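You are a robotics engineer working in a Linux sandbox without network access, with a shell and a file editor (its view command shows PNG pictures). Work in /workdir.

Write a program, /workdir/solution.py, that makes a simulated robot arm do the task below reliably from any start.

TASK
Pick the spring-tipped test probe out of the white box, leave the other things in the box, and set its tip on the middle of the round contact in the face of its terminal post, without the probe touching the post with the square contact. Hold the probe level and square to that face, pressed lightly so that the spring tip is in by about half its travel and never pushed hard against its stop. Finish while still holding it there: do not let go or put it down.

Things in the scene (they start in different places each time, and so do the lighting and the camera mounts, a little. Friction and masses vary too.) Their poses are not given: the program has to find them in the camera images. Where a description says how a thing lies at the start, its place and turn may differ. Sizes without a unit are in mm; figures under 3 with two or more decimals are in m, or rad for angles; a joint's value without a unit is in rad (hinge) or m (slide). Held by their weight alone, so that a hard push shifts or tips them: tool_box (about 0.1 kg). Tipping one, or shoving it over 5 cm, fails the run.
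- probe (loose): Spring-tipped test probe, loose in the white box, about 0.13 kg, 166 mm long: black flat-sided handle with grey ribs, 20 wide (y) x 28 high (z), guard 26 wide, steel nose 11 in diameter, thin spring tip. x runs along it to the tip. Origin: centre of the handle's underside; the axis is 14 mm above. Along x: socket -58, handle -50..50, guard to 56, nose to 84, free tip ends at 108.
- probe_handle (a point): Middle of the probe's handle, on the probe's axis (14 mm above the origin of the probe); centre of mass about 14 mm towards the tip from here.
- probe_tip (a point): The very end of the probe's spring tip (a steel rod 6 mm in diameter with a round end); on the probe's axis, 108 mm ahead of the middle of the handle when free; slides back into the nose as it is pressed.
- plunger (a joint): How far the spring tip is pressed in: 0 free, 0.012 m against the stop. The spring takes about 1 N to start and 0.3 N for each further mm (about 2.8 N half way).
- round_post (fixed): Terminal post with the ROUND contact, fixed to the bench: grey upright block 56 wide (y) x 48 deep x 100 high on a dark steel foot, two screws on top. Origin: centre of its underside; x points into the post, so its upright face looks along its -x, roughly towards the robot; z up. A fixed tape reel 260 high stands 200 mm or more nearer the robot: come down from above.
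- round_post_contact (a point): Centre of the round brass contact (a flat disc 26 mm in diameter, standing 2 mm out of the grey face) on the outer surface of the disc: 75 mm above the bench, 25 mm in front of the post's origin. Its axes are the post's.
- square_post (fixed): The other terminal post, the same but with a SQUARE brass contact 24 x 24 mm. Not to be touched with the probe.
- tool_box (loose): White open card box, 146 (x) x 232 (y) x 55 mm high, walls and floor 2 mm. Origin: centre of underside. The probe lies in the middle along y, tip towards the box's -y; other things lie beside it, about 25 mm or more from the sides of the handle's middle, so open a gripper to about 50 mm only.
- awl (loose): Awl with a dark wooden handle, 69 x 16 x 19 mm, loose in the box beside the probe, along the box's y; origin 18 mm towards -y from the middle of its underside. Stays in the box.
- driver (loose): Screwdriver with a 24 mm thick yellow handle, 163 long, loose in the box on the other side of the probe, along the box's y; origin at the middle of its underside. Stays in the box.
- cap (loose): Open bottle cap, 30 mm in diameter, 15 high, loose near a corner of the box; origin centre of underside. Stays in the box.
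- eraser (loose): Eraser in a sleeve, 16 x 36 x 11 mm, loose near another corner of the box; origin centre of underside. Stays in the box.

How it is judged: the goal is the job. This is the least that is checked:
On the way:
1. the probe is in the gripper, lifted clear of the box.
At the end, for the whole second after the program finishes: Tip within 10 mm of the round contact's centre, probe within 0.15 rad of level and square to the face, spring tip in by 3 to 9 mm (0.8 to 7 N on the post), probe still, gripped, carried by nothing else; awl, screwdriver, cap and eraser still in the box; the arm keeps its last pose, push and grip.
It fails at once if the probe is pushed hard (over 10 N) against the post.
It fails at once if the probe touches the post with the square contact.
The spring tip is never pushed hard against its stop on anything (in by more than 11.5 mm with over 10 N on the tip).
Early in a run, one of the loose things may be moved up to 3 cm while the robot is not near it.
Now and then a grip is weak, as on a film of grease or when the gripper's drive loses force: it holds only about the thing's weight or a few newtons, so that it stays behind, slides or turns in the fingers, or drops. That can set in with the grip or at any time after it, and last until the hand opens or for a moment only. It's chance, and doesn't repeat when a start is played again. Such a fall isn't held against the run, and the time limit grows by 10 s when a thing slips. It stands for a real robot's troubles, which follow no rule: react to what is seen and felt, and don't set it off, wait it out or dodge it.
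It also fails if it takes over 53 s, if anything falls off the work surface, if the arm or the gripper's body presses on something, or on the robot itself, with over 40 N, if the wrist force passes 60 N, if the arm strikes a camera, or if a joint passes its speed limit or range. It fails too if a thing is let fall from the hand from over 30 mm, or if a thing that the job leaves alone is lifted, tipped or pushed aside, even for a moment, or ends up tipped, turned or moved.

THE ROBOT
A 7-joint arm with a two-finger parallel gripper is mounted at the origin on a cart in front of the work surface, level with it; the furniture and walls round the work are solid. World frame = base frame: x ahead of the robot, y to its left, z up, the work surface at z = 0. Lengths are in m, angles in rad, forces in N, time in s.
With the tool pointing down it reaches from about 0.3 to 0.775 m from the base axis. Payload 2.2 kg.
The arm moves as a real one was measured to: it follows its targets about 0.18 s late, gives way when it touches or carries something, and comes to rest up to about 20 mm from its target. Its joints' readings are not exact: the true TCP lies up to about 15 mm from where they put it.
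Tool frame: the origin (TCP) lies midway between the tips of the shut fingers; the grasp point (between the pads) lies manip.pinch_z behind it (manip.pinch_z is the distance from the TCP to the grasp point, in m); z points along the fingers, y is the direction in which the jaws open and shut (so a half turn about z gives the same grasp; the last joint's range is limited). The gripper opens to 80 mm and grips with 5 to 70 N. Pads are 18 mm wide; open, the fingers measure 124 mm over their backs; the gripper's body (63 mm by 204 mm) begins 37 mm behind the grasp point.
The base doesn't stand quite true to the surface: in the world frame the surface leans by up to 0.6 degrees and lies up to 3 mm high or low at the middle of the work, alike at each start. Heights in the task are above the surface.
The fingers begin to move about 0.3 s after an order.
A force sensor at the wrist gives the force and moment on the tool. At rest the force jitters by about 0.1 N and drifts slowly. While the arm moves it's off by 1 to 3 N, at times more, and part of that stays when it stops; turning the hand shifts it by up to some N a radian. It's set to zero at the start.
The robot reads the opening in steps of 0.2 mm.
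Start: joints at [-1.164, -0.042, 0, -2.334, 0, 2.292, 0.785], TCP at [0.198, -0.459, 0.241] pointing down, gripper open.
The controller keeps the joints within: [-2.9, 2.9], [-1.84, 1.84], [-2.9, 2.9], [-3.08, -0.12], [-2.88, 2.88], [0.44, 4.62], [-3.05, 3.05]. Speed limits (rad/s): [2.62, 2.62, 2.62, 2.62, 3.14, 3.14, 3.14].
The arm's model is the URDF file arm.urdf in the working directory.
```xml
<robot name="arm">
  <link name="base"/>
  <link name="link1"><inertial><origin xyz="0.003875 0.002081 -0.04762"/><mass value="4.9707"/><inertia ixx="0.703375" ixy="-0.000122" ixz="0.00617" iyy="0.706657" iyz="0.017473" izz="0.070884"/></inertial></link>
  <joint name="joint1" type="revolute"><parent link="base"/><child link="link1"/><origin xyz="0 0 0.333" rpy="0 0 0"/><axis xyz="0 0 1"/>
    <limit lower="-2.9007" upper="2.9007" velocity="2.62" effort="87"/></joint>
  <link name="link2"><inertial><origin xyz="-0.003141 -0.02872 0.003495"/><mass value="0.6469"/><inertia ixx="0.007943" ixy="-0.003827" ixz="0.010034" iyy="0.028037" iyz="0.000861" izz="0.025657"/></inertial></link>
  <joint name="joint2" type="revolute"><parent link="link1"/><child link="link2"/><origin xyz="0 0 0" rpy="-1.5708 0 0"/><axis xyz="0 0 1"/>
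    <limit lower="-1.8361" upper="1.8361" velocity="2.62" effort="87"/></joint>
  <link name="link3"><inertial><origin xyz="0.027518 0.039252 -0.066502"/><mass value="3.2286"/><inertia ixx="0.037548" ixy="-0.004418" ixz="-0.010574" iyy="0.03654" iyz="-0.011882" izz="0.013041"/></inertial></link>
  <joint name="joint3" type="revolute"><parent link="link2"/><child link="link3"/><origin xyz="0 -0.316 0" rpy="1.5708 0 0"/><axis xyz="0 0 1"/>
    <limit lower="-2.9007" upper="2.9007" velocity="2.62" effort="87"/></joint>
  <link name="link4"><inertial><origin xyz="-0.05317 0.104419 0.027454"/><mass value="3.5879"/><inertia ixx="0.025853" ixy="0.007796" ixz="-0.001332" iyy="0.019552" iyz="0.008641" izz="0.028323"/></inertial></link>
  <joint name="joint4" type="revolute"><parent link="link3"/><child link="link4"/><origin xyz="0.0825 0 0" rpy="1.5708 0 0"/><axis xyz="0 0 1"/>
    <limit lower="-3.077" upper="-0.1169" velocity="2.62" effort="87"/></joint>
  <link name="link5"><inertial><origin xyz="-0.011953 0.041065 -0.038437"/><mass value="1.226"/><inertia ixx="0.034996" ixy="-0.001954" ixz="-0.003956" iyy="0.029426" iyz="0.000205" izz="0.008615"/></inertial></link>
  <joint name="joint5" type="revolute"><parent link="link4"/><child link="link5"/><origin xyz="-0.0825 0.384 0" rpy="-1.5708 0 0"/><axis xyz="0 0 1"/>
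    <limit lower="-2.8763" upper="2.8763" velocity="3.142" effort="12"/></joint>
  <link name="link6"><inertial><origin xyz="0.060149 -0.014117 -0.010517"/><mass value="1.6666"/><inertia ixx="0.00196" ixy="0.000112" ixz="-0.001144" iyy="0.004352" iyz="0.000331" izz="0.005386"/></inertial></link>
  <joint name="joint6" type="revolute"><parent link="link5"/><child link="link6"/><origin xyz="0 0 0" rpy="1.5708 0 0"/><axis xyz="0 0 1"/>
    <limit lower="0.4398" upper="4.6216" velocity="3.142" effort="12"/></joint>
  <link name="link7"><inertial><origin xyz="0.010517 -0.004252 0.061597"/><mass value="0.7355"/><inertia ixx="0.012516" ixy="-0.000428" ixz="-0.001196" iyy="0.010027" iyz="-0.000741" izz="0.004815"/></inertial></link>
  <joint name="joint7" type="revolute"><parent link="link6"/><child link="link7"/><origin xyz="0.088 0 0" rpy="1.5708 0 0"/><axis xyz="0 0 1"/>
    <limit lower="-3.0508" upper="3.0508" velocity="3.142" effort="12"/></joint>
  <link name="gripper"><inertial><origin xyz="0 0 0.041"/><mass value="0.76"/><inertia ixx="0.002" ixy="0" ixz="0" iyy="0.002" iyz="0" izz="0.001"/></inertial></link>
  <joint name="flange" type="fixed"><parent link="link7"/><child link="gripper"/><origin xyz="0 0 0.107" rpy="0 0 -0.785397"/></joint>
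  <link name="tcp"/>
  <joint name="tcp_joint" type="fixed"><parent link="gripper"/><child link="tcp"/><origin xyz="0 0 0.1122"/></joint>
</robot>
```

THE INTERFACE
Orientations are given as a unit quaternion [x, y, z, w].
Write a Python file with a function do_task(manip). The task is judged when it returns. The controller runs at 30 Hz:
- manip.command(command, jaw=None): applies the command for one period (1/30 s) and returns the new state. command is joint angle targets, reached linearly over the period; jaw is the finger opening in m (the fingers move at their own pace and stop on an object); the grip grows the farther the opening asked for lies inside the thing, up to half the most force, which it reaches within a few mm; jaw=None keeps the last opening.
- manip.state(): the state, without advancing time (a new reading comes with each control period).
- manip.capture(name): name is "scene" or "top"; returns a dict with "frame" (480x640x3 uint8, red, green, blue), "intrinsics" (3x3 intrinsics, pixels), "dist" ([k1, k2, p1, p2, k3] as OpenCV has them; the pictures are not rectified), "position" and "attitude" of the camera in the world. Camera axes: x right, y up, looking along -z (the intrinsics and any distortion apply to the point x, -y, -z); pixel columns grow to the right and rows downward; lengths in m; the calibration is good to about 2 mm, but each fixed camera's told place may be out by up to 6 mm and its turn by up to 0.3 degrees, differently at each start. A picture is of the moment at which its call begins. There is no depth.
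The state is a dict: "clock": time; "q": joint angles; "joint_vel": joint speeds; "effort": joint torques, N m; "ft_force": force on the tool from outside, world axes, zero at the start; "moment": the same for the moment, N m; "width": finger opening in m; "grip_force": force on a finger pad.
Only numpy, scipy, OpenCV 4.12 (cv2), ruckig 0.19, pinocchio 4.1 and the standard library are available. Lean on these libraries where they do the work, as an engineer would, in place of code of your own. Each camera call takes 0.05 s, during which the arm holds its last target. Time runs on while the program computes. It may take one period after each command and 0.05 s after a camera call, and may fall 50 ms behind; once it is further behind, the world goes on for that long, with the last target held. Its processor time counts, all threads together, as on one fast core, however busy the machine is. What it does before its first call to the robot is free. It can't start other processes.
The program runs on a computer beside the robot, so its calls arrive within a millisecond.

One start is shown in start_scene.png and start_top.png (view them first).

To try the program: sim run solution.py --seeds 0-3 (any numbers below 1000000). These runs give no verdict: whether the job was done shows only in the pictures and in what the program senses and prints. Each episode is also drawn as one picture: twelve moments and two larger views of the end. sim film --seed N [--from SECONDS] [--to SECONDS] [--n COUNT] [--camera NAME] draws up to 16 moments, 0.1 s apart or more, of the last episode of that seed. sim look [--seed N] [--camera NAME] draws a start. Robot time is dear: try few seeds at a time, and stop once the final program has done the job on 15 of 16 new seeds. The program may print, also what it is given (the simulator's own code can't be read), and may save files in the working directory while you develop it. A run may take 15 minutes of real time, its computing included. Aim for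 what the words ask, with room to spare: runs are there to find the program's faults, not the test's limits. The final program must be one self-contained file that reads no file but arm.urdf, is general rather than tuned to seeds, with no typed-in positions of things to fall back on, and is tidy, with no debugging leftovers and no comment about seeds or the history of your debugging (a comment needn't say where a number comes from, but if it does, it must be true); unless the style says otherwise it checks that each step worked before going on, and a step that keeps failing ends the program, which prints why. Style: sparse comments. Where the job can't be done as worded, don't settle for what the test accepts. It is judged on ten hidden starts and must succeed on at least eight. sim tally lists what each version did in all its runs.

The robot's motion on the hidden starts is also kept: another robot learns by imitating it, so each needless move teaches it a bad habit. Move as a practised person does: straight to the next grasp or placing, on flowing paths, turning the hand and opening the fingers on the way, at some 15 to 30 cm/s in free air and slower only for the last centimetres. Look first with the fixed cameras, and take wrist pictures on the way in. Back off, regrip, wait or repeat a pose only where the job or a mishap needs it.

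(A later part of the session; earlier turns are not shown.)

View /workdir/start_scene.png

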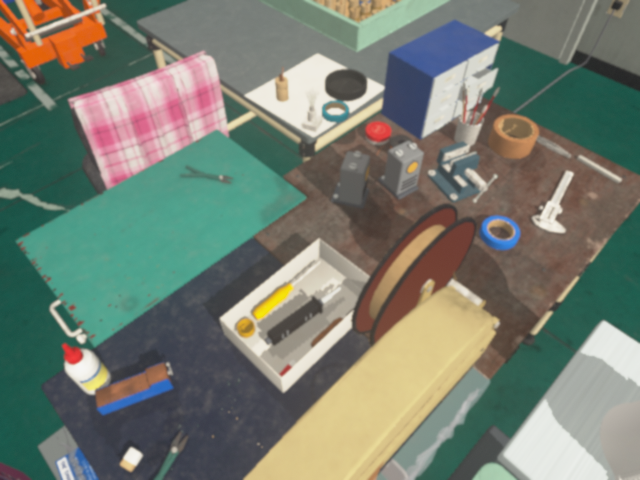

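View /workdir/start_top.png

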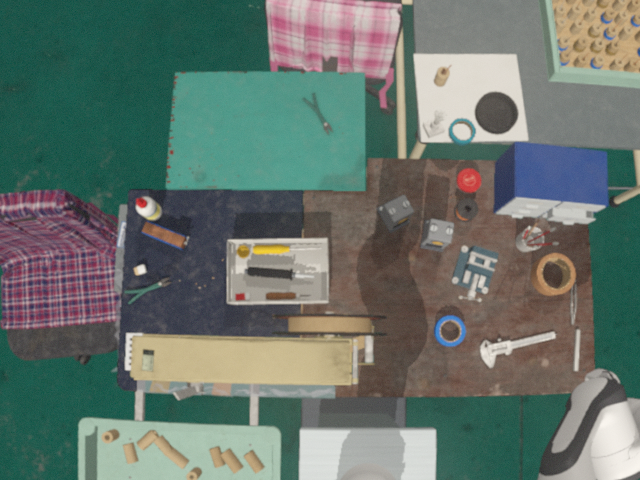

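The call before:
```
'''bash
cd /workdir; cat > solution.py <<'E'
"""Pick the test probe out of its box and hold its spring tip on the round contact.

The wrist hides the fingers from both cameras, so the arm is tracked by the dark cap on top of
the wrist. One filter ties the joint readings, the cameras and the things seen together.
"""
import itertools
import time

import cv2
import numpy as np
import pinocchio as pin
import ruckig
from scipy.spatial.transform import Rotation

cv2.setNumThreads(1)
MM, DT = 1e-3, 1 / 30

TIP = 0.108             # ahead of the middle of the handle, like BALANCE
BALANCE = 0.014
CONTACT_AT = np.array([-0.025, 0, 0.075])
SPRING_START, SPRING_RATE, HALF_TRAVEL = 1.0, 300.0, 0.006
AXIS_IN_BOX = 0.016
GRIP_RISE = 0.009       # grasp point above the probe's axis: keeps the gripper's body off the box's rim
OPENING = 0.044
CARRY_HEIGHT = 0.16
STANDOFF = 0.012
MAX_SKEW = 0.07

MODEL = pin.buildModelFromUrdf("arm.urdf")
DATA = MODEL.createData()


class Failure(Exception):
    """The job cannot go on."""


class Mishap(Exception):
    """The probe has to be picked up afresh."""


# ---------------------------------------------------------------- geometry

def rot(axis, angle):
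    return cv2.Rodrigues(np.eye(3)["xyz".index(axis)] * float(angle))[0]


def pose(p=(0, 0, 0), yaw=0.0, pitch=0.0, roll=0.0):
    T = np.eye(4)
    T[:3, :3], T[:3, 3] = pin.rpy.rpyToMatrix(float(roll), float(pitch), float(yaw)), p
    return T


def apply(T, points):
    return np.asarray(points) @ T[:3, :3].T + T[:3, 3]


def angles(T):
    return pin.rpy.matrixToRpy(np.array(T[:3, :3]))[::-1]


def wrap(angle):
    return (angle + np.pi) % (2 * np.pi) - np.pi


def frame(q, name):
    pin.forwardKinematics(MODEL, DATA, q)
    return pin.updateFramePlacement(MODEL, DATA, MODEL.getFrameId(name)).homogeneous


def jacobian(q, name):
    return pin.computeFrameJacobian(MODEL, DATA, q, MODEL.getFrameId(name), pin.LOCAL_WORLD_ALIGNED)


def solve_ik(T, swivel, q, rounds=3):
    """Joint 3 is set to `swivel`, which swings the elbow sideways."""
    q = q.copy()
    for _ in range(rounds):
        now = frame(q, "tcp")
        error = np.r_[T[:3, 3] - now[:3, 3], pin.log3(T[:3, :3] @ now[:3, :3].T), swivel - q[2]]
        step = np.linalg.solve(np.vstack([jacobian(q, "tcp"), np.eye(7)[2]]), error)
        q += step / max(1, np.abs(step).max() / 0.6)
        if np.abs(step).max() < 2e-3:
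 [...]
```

```text
0 votes [-29. 312.] round [0.587 0.052 0.089] -0.21 | [0.387 0.097 0.14 ] [0.565 0.298 0.018] -1.29 | FAIL no room to hold the probe square to the round contact: the other post or the reel is in the way | 
1 votes [ 412. -431.] round [ 0.701 -0.001  0.09 ] 0.11 | [0.387 0.098 0.14 ] [0.555 0.297 0.016] -1.85 | plan [0.014 0.    0.056] 1 [[0.0, -0.0, -0.0, 0.036, -0.034], [0.0, -0.0, 0.0, 0.038, -2.492]] | t 0.40 0.02 | 
2 votes [510. -48.] round [ 0.687 -0.018  0.09 ] -0.24 | [0.39  0.104 0.14 ] [0.562 0.162 0.016] -1.99 | plan [0.014 0.    0.042] 0 [[1.336, -0.4, -0.0, 0.009, 2.689], [0.0, -0.0, 0.0, 0.021, 1.05]] | t 0.42 0.02 | 
3 votes [-200.  374.] round [ 0.563 -0.131  0.09 ] -0.28 | [0.389 0.095 0.14 ] [0.619 0.186 0.016] -1.61 | plan [0.014 0.    0.018] 0 [[0.0, -0.0, -0.0, 0.058, 2.669], [0.16, 0.2, 0.0, 0.013, 0.943]] | t 0.39 0.02 | 
4 votes [290.   0.] round [ 0.688 -0.061  0.091] -0.1 | [0.386 0.098 0.14 ] [0.578 0.23  0.015] -1.97 | plan [-0.01   0.     0.015] 1 [[0.0, -0.0, -0.0, 0.047, -0.001], [0.0, -0.0, 0.0, 0.016, -2.347]] | t 0.39 0.02 | 
5 votes [ 281. -148.] round [0.658 0.051 0.09 ] 0.22 | [0.391 0.096 0.14 ] [0.594 0.288 0.015] -1.85 | plan [0.014 0.    0.048] 1 [[0.0, -0.0, -0.0, 0.063, -0.066], [3.03, -0.4, 0.0, 0.006, -2.767]] | t 0.44 0.02 | 
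6 votes [ 338. -265.] round [ 0.578 -0.017  0.09 ] -0.22 | [0.392 0.096 0.14 ] [0.547 0.232 0.016] -1.71 | FAIL no room to hold the probe square to the round contact: the other post or the reel is in the way | 
7 votes [343. -98.] round [ 0.643 -0.036  0.089] 0.08 | [0.386 0.096 0.14 ] [0.549 0.194 0.017] -1.67 | plan [0.014 0.    0.017] 0 [[1.16, -0.2, -0.04, 0.015, 2.579], [0.64, -0.4, 0.0, 0.013, 0.394]] | t 0.41 0.02 | 
8 votes [-233.  215.] round [ 0.704 -0.152  0.09 ] 0.07 | [0.392 0.096 0.14 ] [0.616 0.207 0.017] -1.41 | plan [0.014 0.    0.017] 0 [[0.0, -0.0, -0.0, 0.062, 2.496], [0.0, -0.0, 0.0, 0.09, 0.447]] | t 0.41 0.02 | 
9 votes [129. -86.] round [ 0.558 -0.08   0.089] 0.25 | [0.391 0.101 0.14 ] [0.531 0.256 0.016] -1.27 | plan [-0.034  0.07   0.008] 0 [[0.071, -0.0, -0.0, 0.011, 2.558], [0.0, -0.0, 0.0, 0.014, 0.133]] | t 0.41 0.02 | 
10 votes [439. -88.] round [0.674 0.028 0.09 ] -0.1 | [0.39  0.096 0.14 ] [0.568 0.176 0.016] -1.72 | plan [0.014 0.    0.058] 0 [[0.16, -0.2, -0.0, 0.018, 2.607], [0.238, -0.2, 0.0, 0.011, 0.853]] | t 0.47 0.02 | 
11 votes [-173.  242.] round [ 0.685 -0.046  0.089] 0.22 | [0.384 0.099 0.14 ] [0.584 0.185 0.017] -2.02 | plan [-0.022  0.035  0.01 ] 1 [[0.0, -0.0, -0.0, 0.05, -0.007], [0.16, 0.2, 0.0, 0.023, -2.664]] | t 0.48 0.02 | 
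20 votes [ 201. -445.] round [0.666 0.005 0.09 ] 0.25 | [0.399 0.095 0.14 ] [0.518 0.238 0.017] -1.42 | plan [0.014 0.    0.016] 0 [[12.915, -0.8, -0.08, 0.002, 2.025], [0.16, -0.2, 0.0, 0.012, 0.371]] | t 0.48 0.02 | 
21 votes [ 273. -195.] round [0.649 0.004 0.095] -0.04 | [0.393 0.104 0.14 ] [0.544 0.187 0.016] -1.98 | plan [-0.01   0.     0.016] 1 [[2.158, -0.2, -0.04, 0.008, -0.242], [4.732, 1.0, 0.0, 0.009, -1.696]] | t 0.51 0.02 | 
22 votes [ 206. -611.] round [ 0.686 -0.035  0.091] 0.18 | [0.396 0.098 0.14 ] [0.538 0.185 0.015] -1.37 | plan [0.014 0.    0.08 ] 0 [[6.363, -0.2, -0.08, 0.006, 2.293], [0.0, -0.0, 0.0, 0.031, 0.507]] | t 0.41 0.02 | 
23 FAIL the cameras disagree about the probe | 
24 votes [ 253. -372.] round [ 0.589 -0.021  0.089] -0.02 | [0.395 0.106 0.14 ] [0.51  0.244 0.013] -1.71 | plan [0.014 0.07  0.004] 0 [[17.624, -1.0, -0.08, -0.0, 2.194], [4.354, 0.6, 0.0, 0.005, 0.987]] | t 0.43 0.02 | 
25 votes [281. -46.] round [ 0.616 -0.018  0.089] -0.13 | [0.392 0.095 0.14 ] [0.565 0.183 0.017] -1.57 | FAIL no room to hold the probe square to the round contact: the other post or the reel is in the way | 
26 votes [237. -36.] round [0.562 0.031 0.089] 0.06 | [0.396 0.1   0.14 ] [0.495 0.302 0.017] -1.52 | FAIL no room to hold the probe square to the round contact: the other post or the reel is in the way | 
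27 votes [-107.   78.] round [ 0.585 -0.108  0.09 ] 0.28 | [0.397 0.099 0.14 ] [0.589 0.286 0.018] -1.78 | plan [0.014 0.    0.024] 0 [[0.64, -0.4, -0.0, 0.052, 2.707], [0.0, -0.0, 0.0, 0.024, 0.204]] | t 0.43 0.02 | 
28 FAIL the cameras disagree about the probe | 
29 votes [ 244. -129.] round [ 0.559 -0.017  0.089] -0.16 | [0.376 0.095 0.14 ] [0.536 0.182 0.014] -1.78 | FAIL no room to hold the probe square to the round contact: the other post or the reel is in the way | 
30 votes [-99. 376.] round [ 0.69  -0.029  0.093] -0.17 | [0.39  0.091 0.14 ] [0.546 0.292 0.015] -1.62 | FAIL no room to hold the probe square to the round contact: the other post or the reel is in the way | 
31 votes [-70. 182.] round [ 0.642 -0.147  0.091] 0.1 | [0.397 0.101 0.14 ] [0.624 0.19  0.016] -1.69 | plan [0.014 0.    0.066] 0 [[0.0, -0.0, -0.0, 0.054, 2.747], [0.0, -0.0, 0.0, 0.057, 0.382]] | t 0.45 0.02 | 
32 votes [ 355. -352.] round [0.591 0.003 0.087] -0.22 | [0.403 0.101 0.14 ] [0.592 0.21  0.019] -1.64 | FAIL no room to hold the probe square to the round contact: the other post or the reel is in the way | 
33 votes [-161.  491.] round [0.688 0.093 0.09 ] -0.15 | [0.391 0.098 0.14 ] [0.543 0.211 0.015] -1.73 | plan [0.014 0.    0.046] 0 [[4.16, -0.2, -0.08, 0.013, 2.648], [0.0, -0.0, 0.0, 0.019, 1.138]] | t 0.38 0.02 | 
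34 votes [-453.  223.] round [ 0.648 -0.121  0.094] 0.05 | [0.392 0.103 0.14 ] [0.534 0.229 0.011] -1.34 | plan [0.014 0.    0.073] 0 [[4.161, -0.2, -0.08, 0.012, 2.333], [0.0, -0.0, 0.0, 0.045, 0.499]] | t 0.44 0.02 | 
35 votes [347. -45.] round [0.622 0.077 0.09 ] -0.18 | [0.393 0.104 0.14 ] [0.506 0.241 0.016] -1.14 | plan [0.014 0.    0.009] 0 [[11.463, -1.0, -0.08, 0.005, 1.669], [36.897, -1.2, 0.0, -0.01, 0.402]] | t 0.43 0.02 | 
36 votes [ 49. 248.] round [ 0.696 -0.104  0.092] -0.21 | [0.394 0.092 0.14 ] [0.54  0.225 0.022] -1.53 | plan [0.014 0.    0.026] 0 [[2.731, -0.0, -0.04, 0.007, 2.667], [0.0, -0.0, 0.0, 0.046, 0.868]] | t 0.47 0.02 | 
37 FAIL the cameras disagree about the probe | 
38 FAIL the cameras disagree about the probe | 
39 FAIL the cameras disagree about the probe | 
40 FAIL could not find both terminal posts | 
41 votes [-38. 409.] round [ 0.711 -0.044  0.095] -0.17 | [0.395 0.104 0.14 ] [0.571 0.27  0.014] -1.32 | plan [0.014 0.    0.017] 0 [[0.0, -0.0, -0.0, 0.036, 2.522], [0.0, -0.0, 0.0, 0.045, 0.915]] | t 0.45 0.02 | 
42 votes [-545.  446.] round [ 0.704 -0.103  0.093] -0.22 | [0.396 0.098 0.14 ] [0.496 0.289 0.013] -1.34 | plan [0.014 0.    0.043] 0 [[1.44, -0.6, -0.0, 0.014, 2.124], [0.0, -0.0, 0.0, 0.052, 0.877]] | t 0.41 0.02 | 
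43 votes [ 394. -360.] round [0.651 0.014 0.091] -0.24 | [0.395 0.099 0.14 ] [0.584 0.256 0.017] -1.41 | plan [0.014 0.    0.037] 0 [[0.0, -0.0, -0.0, 0.043, 2.588], [14.296, 1.2, 0.0, 0.0, 1.856]] | t 0.49 0.02 | 
44 FAIL the cameras disagree about the probe | 
45 FAIL the cameras disagree about the probe | 
46 FAIL the cameras disagree about the probe | 
47 votes [ 270. -107.] round [0.696 0.059 0.091] 0.13 | [0.389 0.098 0.14 ] [0.576 0.19  0.015] -1.74 | plan [0.014 0.    0.08 ] 0 [[0.16, -0.2, -0.0, 0.027, 2.652], [0.0, -0.0, 0.0, 0.025, 0.733]] | t 0.42 0.02 | 
48 votes [-159.  328.] round [ 0.572 -0.101  0.089] -0.16 | [0.392 0.096 0.14 ] [0.54  0.199 0.016] -1.43 | plan [0.014 0.    0.011] 0 [[4.143, -0.0, -0.08, 0.01, 2.52], [0.678, 0.4, 0.0, 0.011, 0.956]] | t 0.43 0.02 | 
49 votes [  71. -247.] round [ 0.553 -0.039  0.085] 0.19 | [0.385 0.099 0.14 ] [0.54  0.174 0.014] -1.33 | FAIL no room to hold the probe square to the round contact: the other post or the reel is in the way | 
50 votes [ 234. -398.] round [0.602 0.036 0.088] 0.16 | [0.396 0.104 0.14 ] [0.55  0.293 0.016] -1.22 | FAIL no room to hold the probe square to the round contact: the other post or the reel is in the way | 
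51 FAIL the cameras disagree about the probe | 
52 FAIL the cameras disagree about the probe | 
53 votes [-143.  138.] round [ 0.652 -0.138  0.092] 0.29 | [0.397 0.099 0.14 ] [0.568 0.281 0.016] -1.21 | plan [0.014 0.    0.09 ] 0 [[0.0, -0.0, -0.0, 0.04, 2.429], [0.0, -0.0, 0.0, 0.072, 0.176]] | t 0.41 0.02 | 
54 FAIL the cameras disagree about the probe | 
55 votes [ 200. -185.] round [ 0.576 -0.031  0.089] -0.13 | [0.391 0.095 0.14 ] [0.599 0.306 0.018] -1.63 | FAIL no room to hold the probe square to the round contact: the other post or the reel is in the way | 
56 votes [-17. 303.] round [0.691 0.099 0.092] 0.2 | [0.383 0.097 0.14 ] [0.529 0.212 0.014] -1.45 | plan [0.014 0.    0.023] 0 [[4.16, -0.2, -0.08, 0.013, 2.408], [0.0, -0.0, 0.0, 0.027, 0.713]] | t 0.41 0.02 | 
57 votes [ 166. -133.] round [ 0.604 -0.067  0.089] 0.21 | [0.392 0.102 0.14 ] [0.613 0.201 0.016] -1.61 | plan [0.014 0.    0.019] 0 [[0.0, -0.0, -0.0, 0.053, 2.696], [0.0, -0.0, 0.0, 0.014, 0.378]] | t 0.45 0.02 | 
58 votes [ 342. -287.] round [0.602 0.016 0.088] -0.3 | [0.387 0.097 0.14 ] [0.554 0.288 0.013] -1.9 | FAIL no room to hold the probe square to the round contact: the other post or the reel is in the way | 
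59 votes [-280.  229.] round [0.706 0.092 0.089] 0.26 | [0.405 0.102 0.14 ] [0.555 0.193 0.019] -1.52 | plan [0.014 0.    0.03 ] 0 [[4.16, -0.2, -0.08, 0.013, 2.437], [0.0, -0.0, 0.0, 0.021, 0.628]] | t 0.48 0.02 | 
60 votes [ 259. -226.] round [0.633 0.033 0.089] -0.02 | [0.393 0.101 0.14 ] [0.518 0.294 0.017] -1.08 | plan [0.014 0.    0.016] 0 [[0.368, -0.2, -0.0, 0.01, 2.186], [11.149, 1.2, 0.0, 0.003, 1.642]] | t 0.45 0.02 | 
61 votes [ 475. -319.] round [ 0.582 -0.047  0.09 ] -0.29 | [0.388 0.1   0.14 ] [0.556 0.308 0.015] -1.29 | FAIL no room to hold the probe square to the round contact: the other post or the reel is in the way | 
62 votes [ 317. -133.] round [ 0.692 -0.03   0.092] -0.19 | [0.386 0.101 0.14 ] [0.565 0.265 0.011] -1.59 | plan [0.014 0.    0.064] 0 [[0.16, -0.2, -0.0, 0.033, 2.629], [0.0, -0.0, 0.0, 0.032, 0.971]] | t 0.46 0.02 | 
63 votes [275. -73.] round [ 0.614 -0.019  0.091] -0.01 | [0.39  0.104 0.14 ] [0.588 0.183 0.015] -1.63 | plan [0.014 0.07  0.007] 0 [[0.0, -0.0, -0.0, 0.03, 2.696], [2.813, 0.8, 0.0, 0.01, 1.125]] | t 0.45 0.02 | 
64 votes [197. -42.] round [0.606 0.011 0.09 ] 0.2 | [0.397 0.106 0.14 ] [0.54  0.264 0.017] -1.67 | plan [0.014 0.035 0.009] 1 [[1.498, -0.0, -0.04, 0.009, -0.288], [3.157, 0.8, 0.0, 0.009, -2.171]] | t 0.43 0.02 | 
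65 votes [-120.  399.] round [0.702 0.053 0.094] -0.21 | [0.395 0.094 0.14 ] [0.584 0.182 0.017] -1.92 | plan [0.014 0.    0.032] 1 [[0.0, -0.0, -0.0, 0.02, -0.155], [0.0, -0.0, 0.0, 0.028, -2.009]] | t 0.46 0.02 | 
66 votes [-254.  309.] round [ 0.64  -0.136  0.091] -0.19 | [0.395 0.106 0.14 ] [0.601 0.302 0.015] -1.5 | plan [0.014 0.    0.078] 0 [[0.0, -0.0, -0.0, 0.072, 2.734], [0.0, -0.0, 0.0, 0.032, 0.756]] | t 0.41 0.02 | 
67 FAIL the cameras disagree about the probe | 
68 votes [ 194. -133.] round [ 0.535 -0.028  0.086] -0.24 | [0.388 0.1   0.14 ] [0.514 0.19  0.016] -1.47 | FAIL no room to hold the probe square to the round contact: the other post or the reel is in the way | 
69 votes [  2. 306.] round [0.704 0.05  0.09 ] 0.02 | [0.393 0.1   0.14 ] [0.507 0.29  0.015] -1.43 | plan [0.014 0.    0.059] 0 [[1.44, -0.6, -0.0, 0.017, 2.213], [0.0, -0.0, 0.0, 0.027, 0.847]] | t 0.45 0.02 | 
70 votes [275. -91.] round [0.661 0.017 0.09 ] 0.08 | [0.412 0.101 0.14 ] [0.542 0.204 0.017] -1.4 | plan [0.014 0.    0.024] 0 [[13.988, -1.2, -0.08, 0.004, 1.785], [5.76, 1.2, 0.0, 0.013, 1.466]] | t 0.49 0.02 | 
71 votes [ 204. -239.] round [ 0.699 -0.038  0.09 ] 0.27 | [0.393 0.098 0.14 ] [0.6   0.156 0.017] -1.58 | plan [ 0.026 -0.07   0.006] 0 [[0.0, -0.0, -0.0, 0.031, 2.574], [0.0, -0.0, 0.0, 0.055, 0.48]] | t 0.39 0.02 | 
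72 votes [ 229. -111.] round [ 0.659 -0.076  0.091] -0.08 | [0.386 0.097 0.14 ] [0.6   0.256 0.017] -1.99 | plan [0.014 0.    0.02 ] 1 [[0.0, -0.0, -0.0, 0.06, 0.024], [0.0, -0.0, 0.0, 0.02, -2.395]] | t 0.46 0.02 | 
73 votes [ 142. -220.] round [ 0.628 -0.014  0.089] 0.21 | [0.396 0.104 0.14 ] [0.584 0.175 0.02 ] -1.35 | plan [0.014 0.    0.019] 0 [[0.0, -0.0, -0.0, 0.023, 2.4], [2.058, 0.6, 0.0, 0.009, 0.83]] | t 0.43 0.02 | 
74 votes [  0. 272.] round [ 0.668 -0.067  0.092] 0.06 | [0.398 0.096 0.14 ] [0.538 0.178 0.017] -1.38 | plan [0.002 0.035 0.004] 0 [[9.492, -0.2, -0.08, 0.003, 2.316], [0.0, -0.0, 0.0, 0.017, 0.538]] | t 0.45 0.02 | 
75 votes [ 215. -428.] round [ 0.593 -0.14   0.093] -0.15 | [0.394 0.097 0.14 ] [0.556 0.261 0.014] -1.32 | plan [0.014 0.    0.035] 0 [[0.0, -0.0, -0.0, 0.022, 2.521], [0.0, -0.0, 0.0, 0.026, 0.686]] | t 0.41 0.02 | 
76 FAIL the cameras disagree about the probe | 
77 votes [-79. 408.] round [ 0.682 -0.012  0.092] -0.31 | [0.393 0.094 0.14 ] [0.585 0.201 0.017] -1.82 | FAIL no room to hold the probe square to the round contact: the other post or the reel is in the way | 
78 votes [-25. 421.] round [0.704 0.07  0.09 ] -0.12 | [0.395 0.102 0.14 ] [0.56  0.304 0.015] -1.39 | plan [0.014 0.    0.073] 0 [[0.0, -0.0, -0.0, 0.04, 2.652], [0.0, -0.0, 0.0, 0.025, 1.057]] | t 0.43 0.02 | 
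79 votes [ 11. 544.] round [0.684 0.137 0.088] -0.21 | [0.399 0.095 0.14 ] [0.564 0.277 0.017] -1.95 | plan [0.014 0.    0.065] 1 [[0.0, -0.0, -0.0, 0.026, 0.032], [0.0, -0.0, 0.0, 0.017, -1.857]] | t 0.48 0.02 |
```

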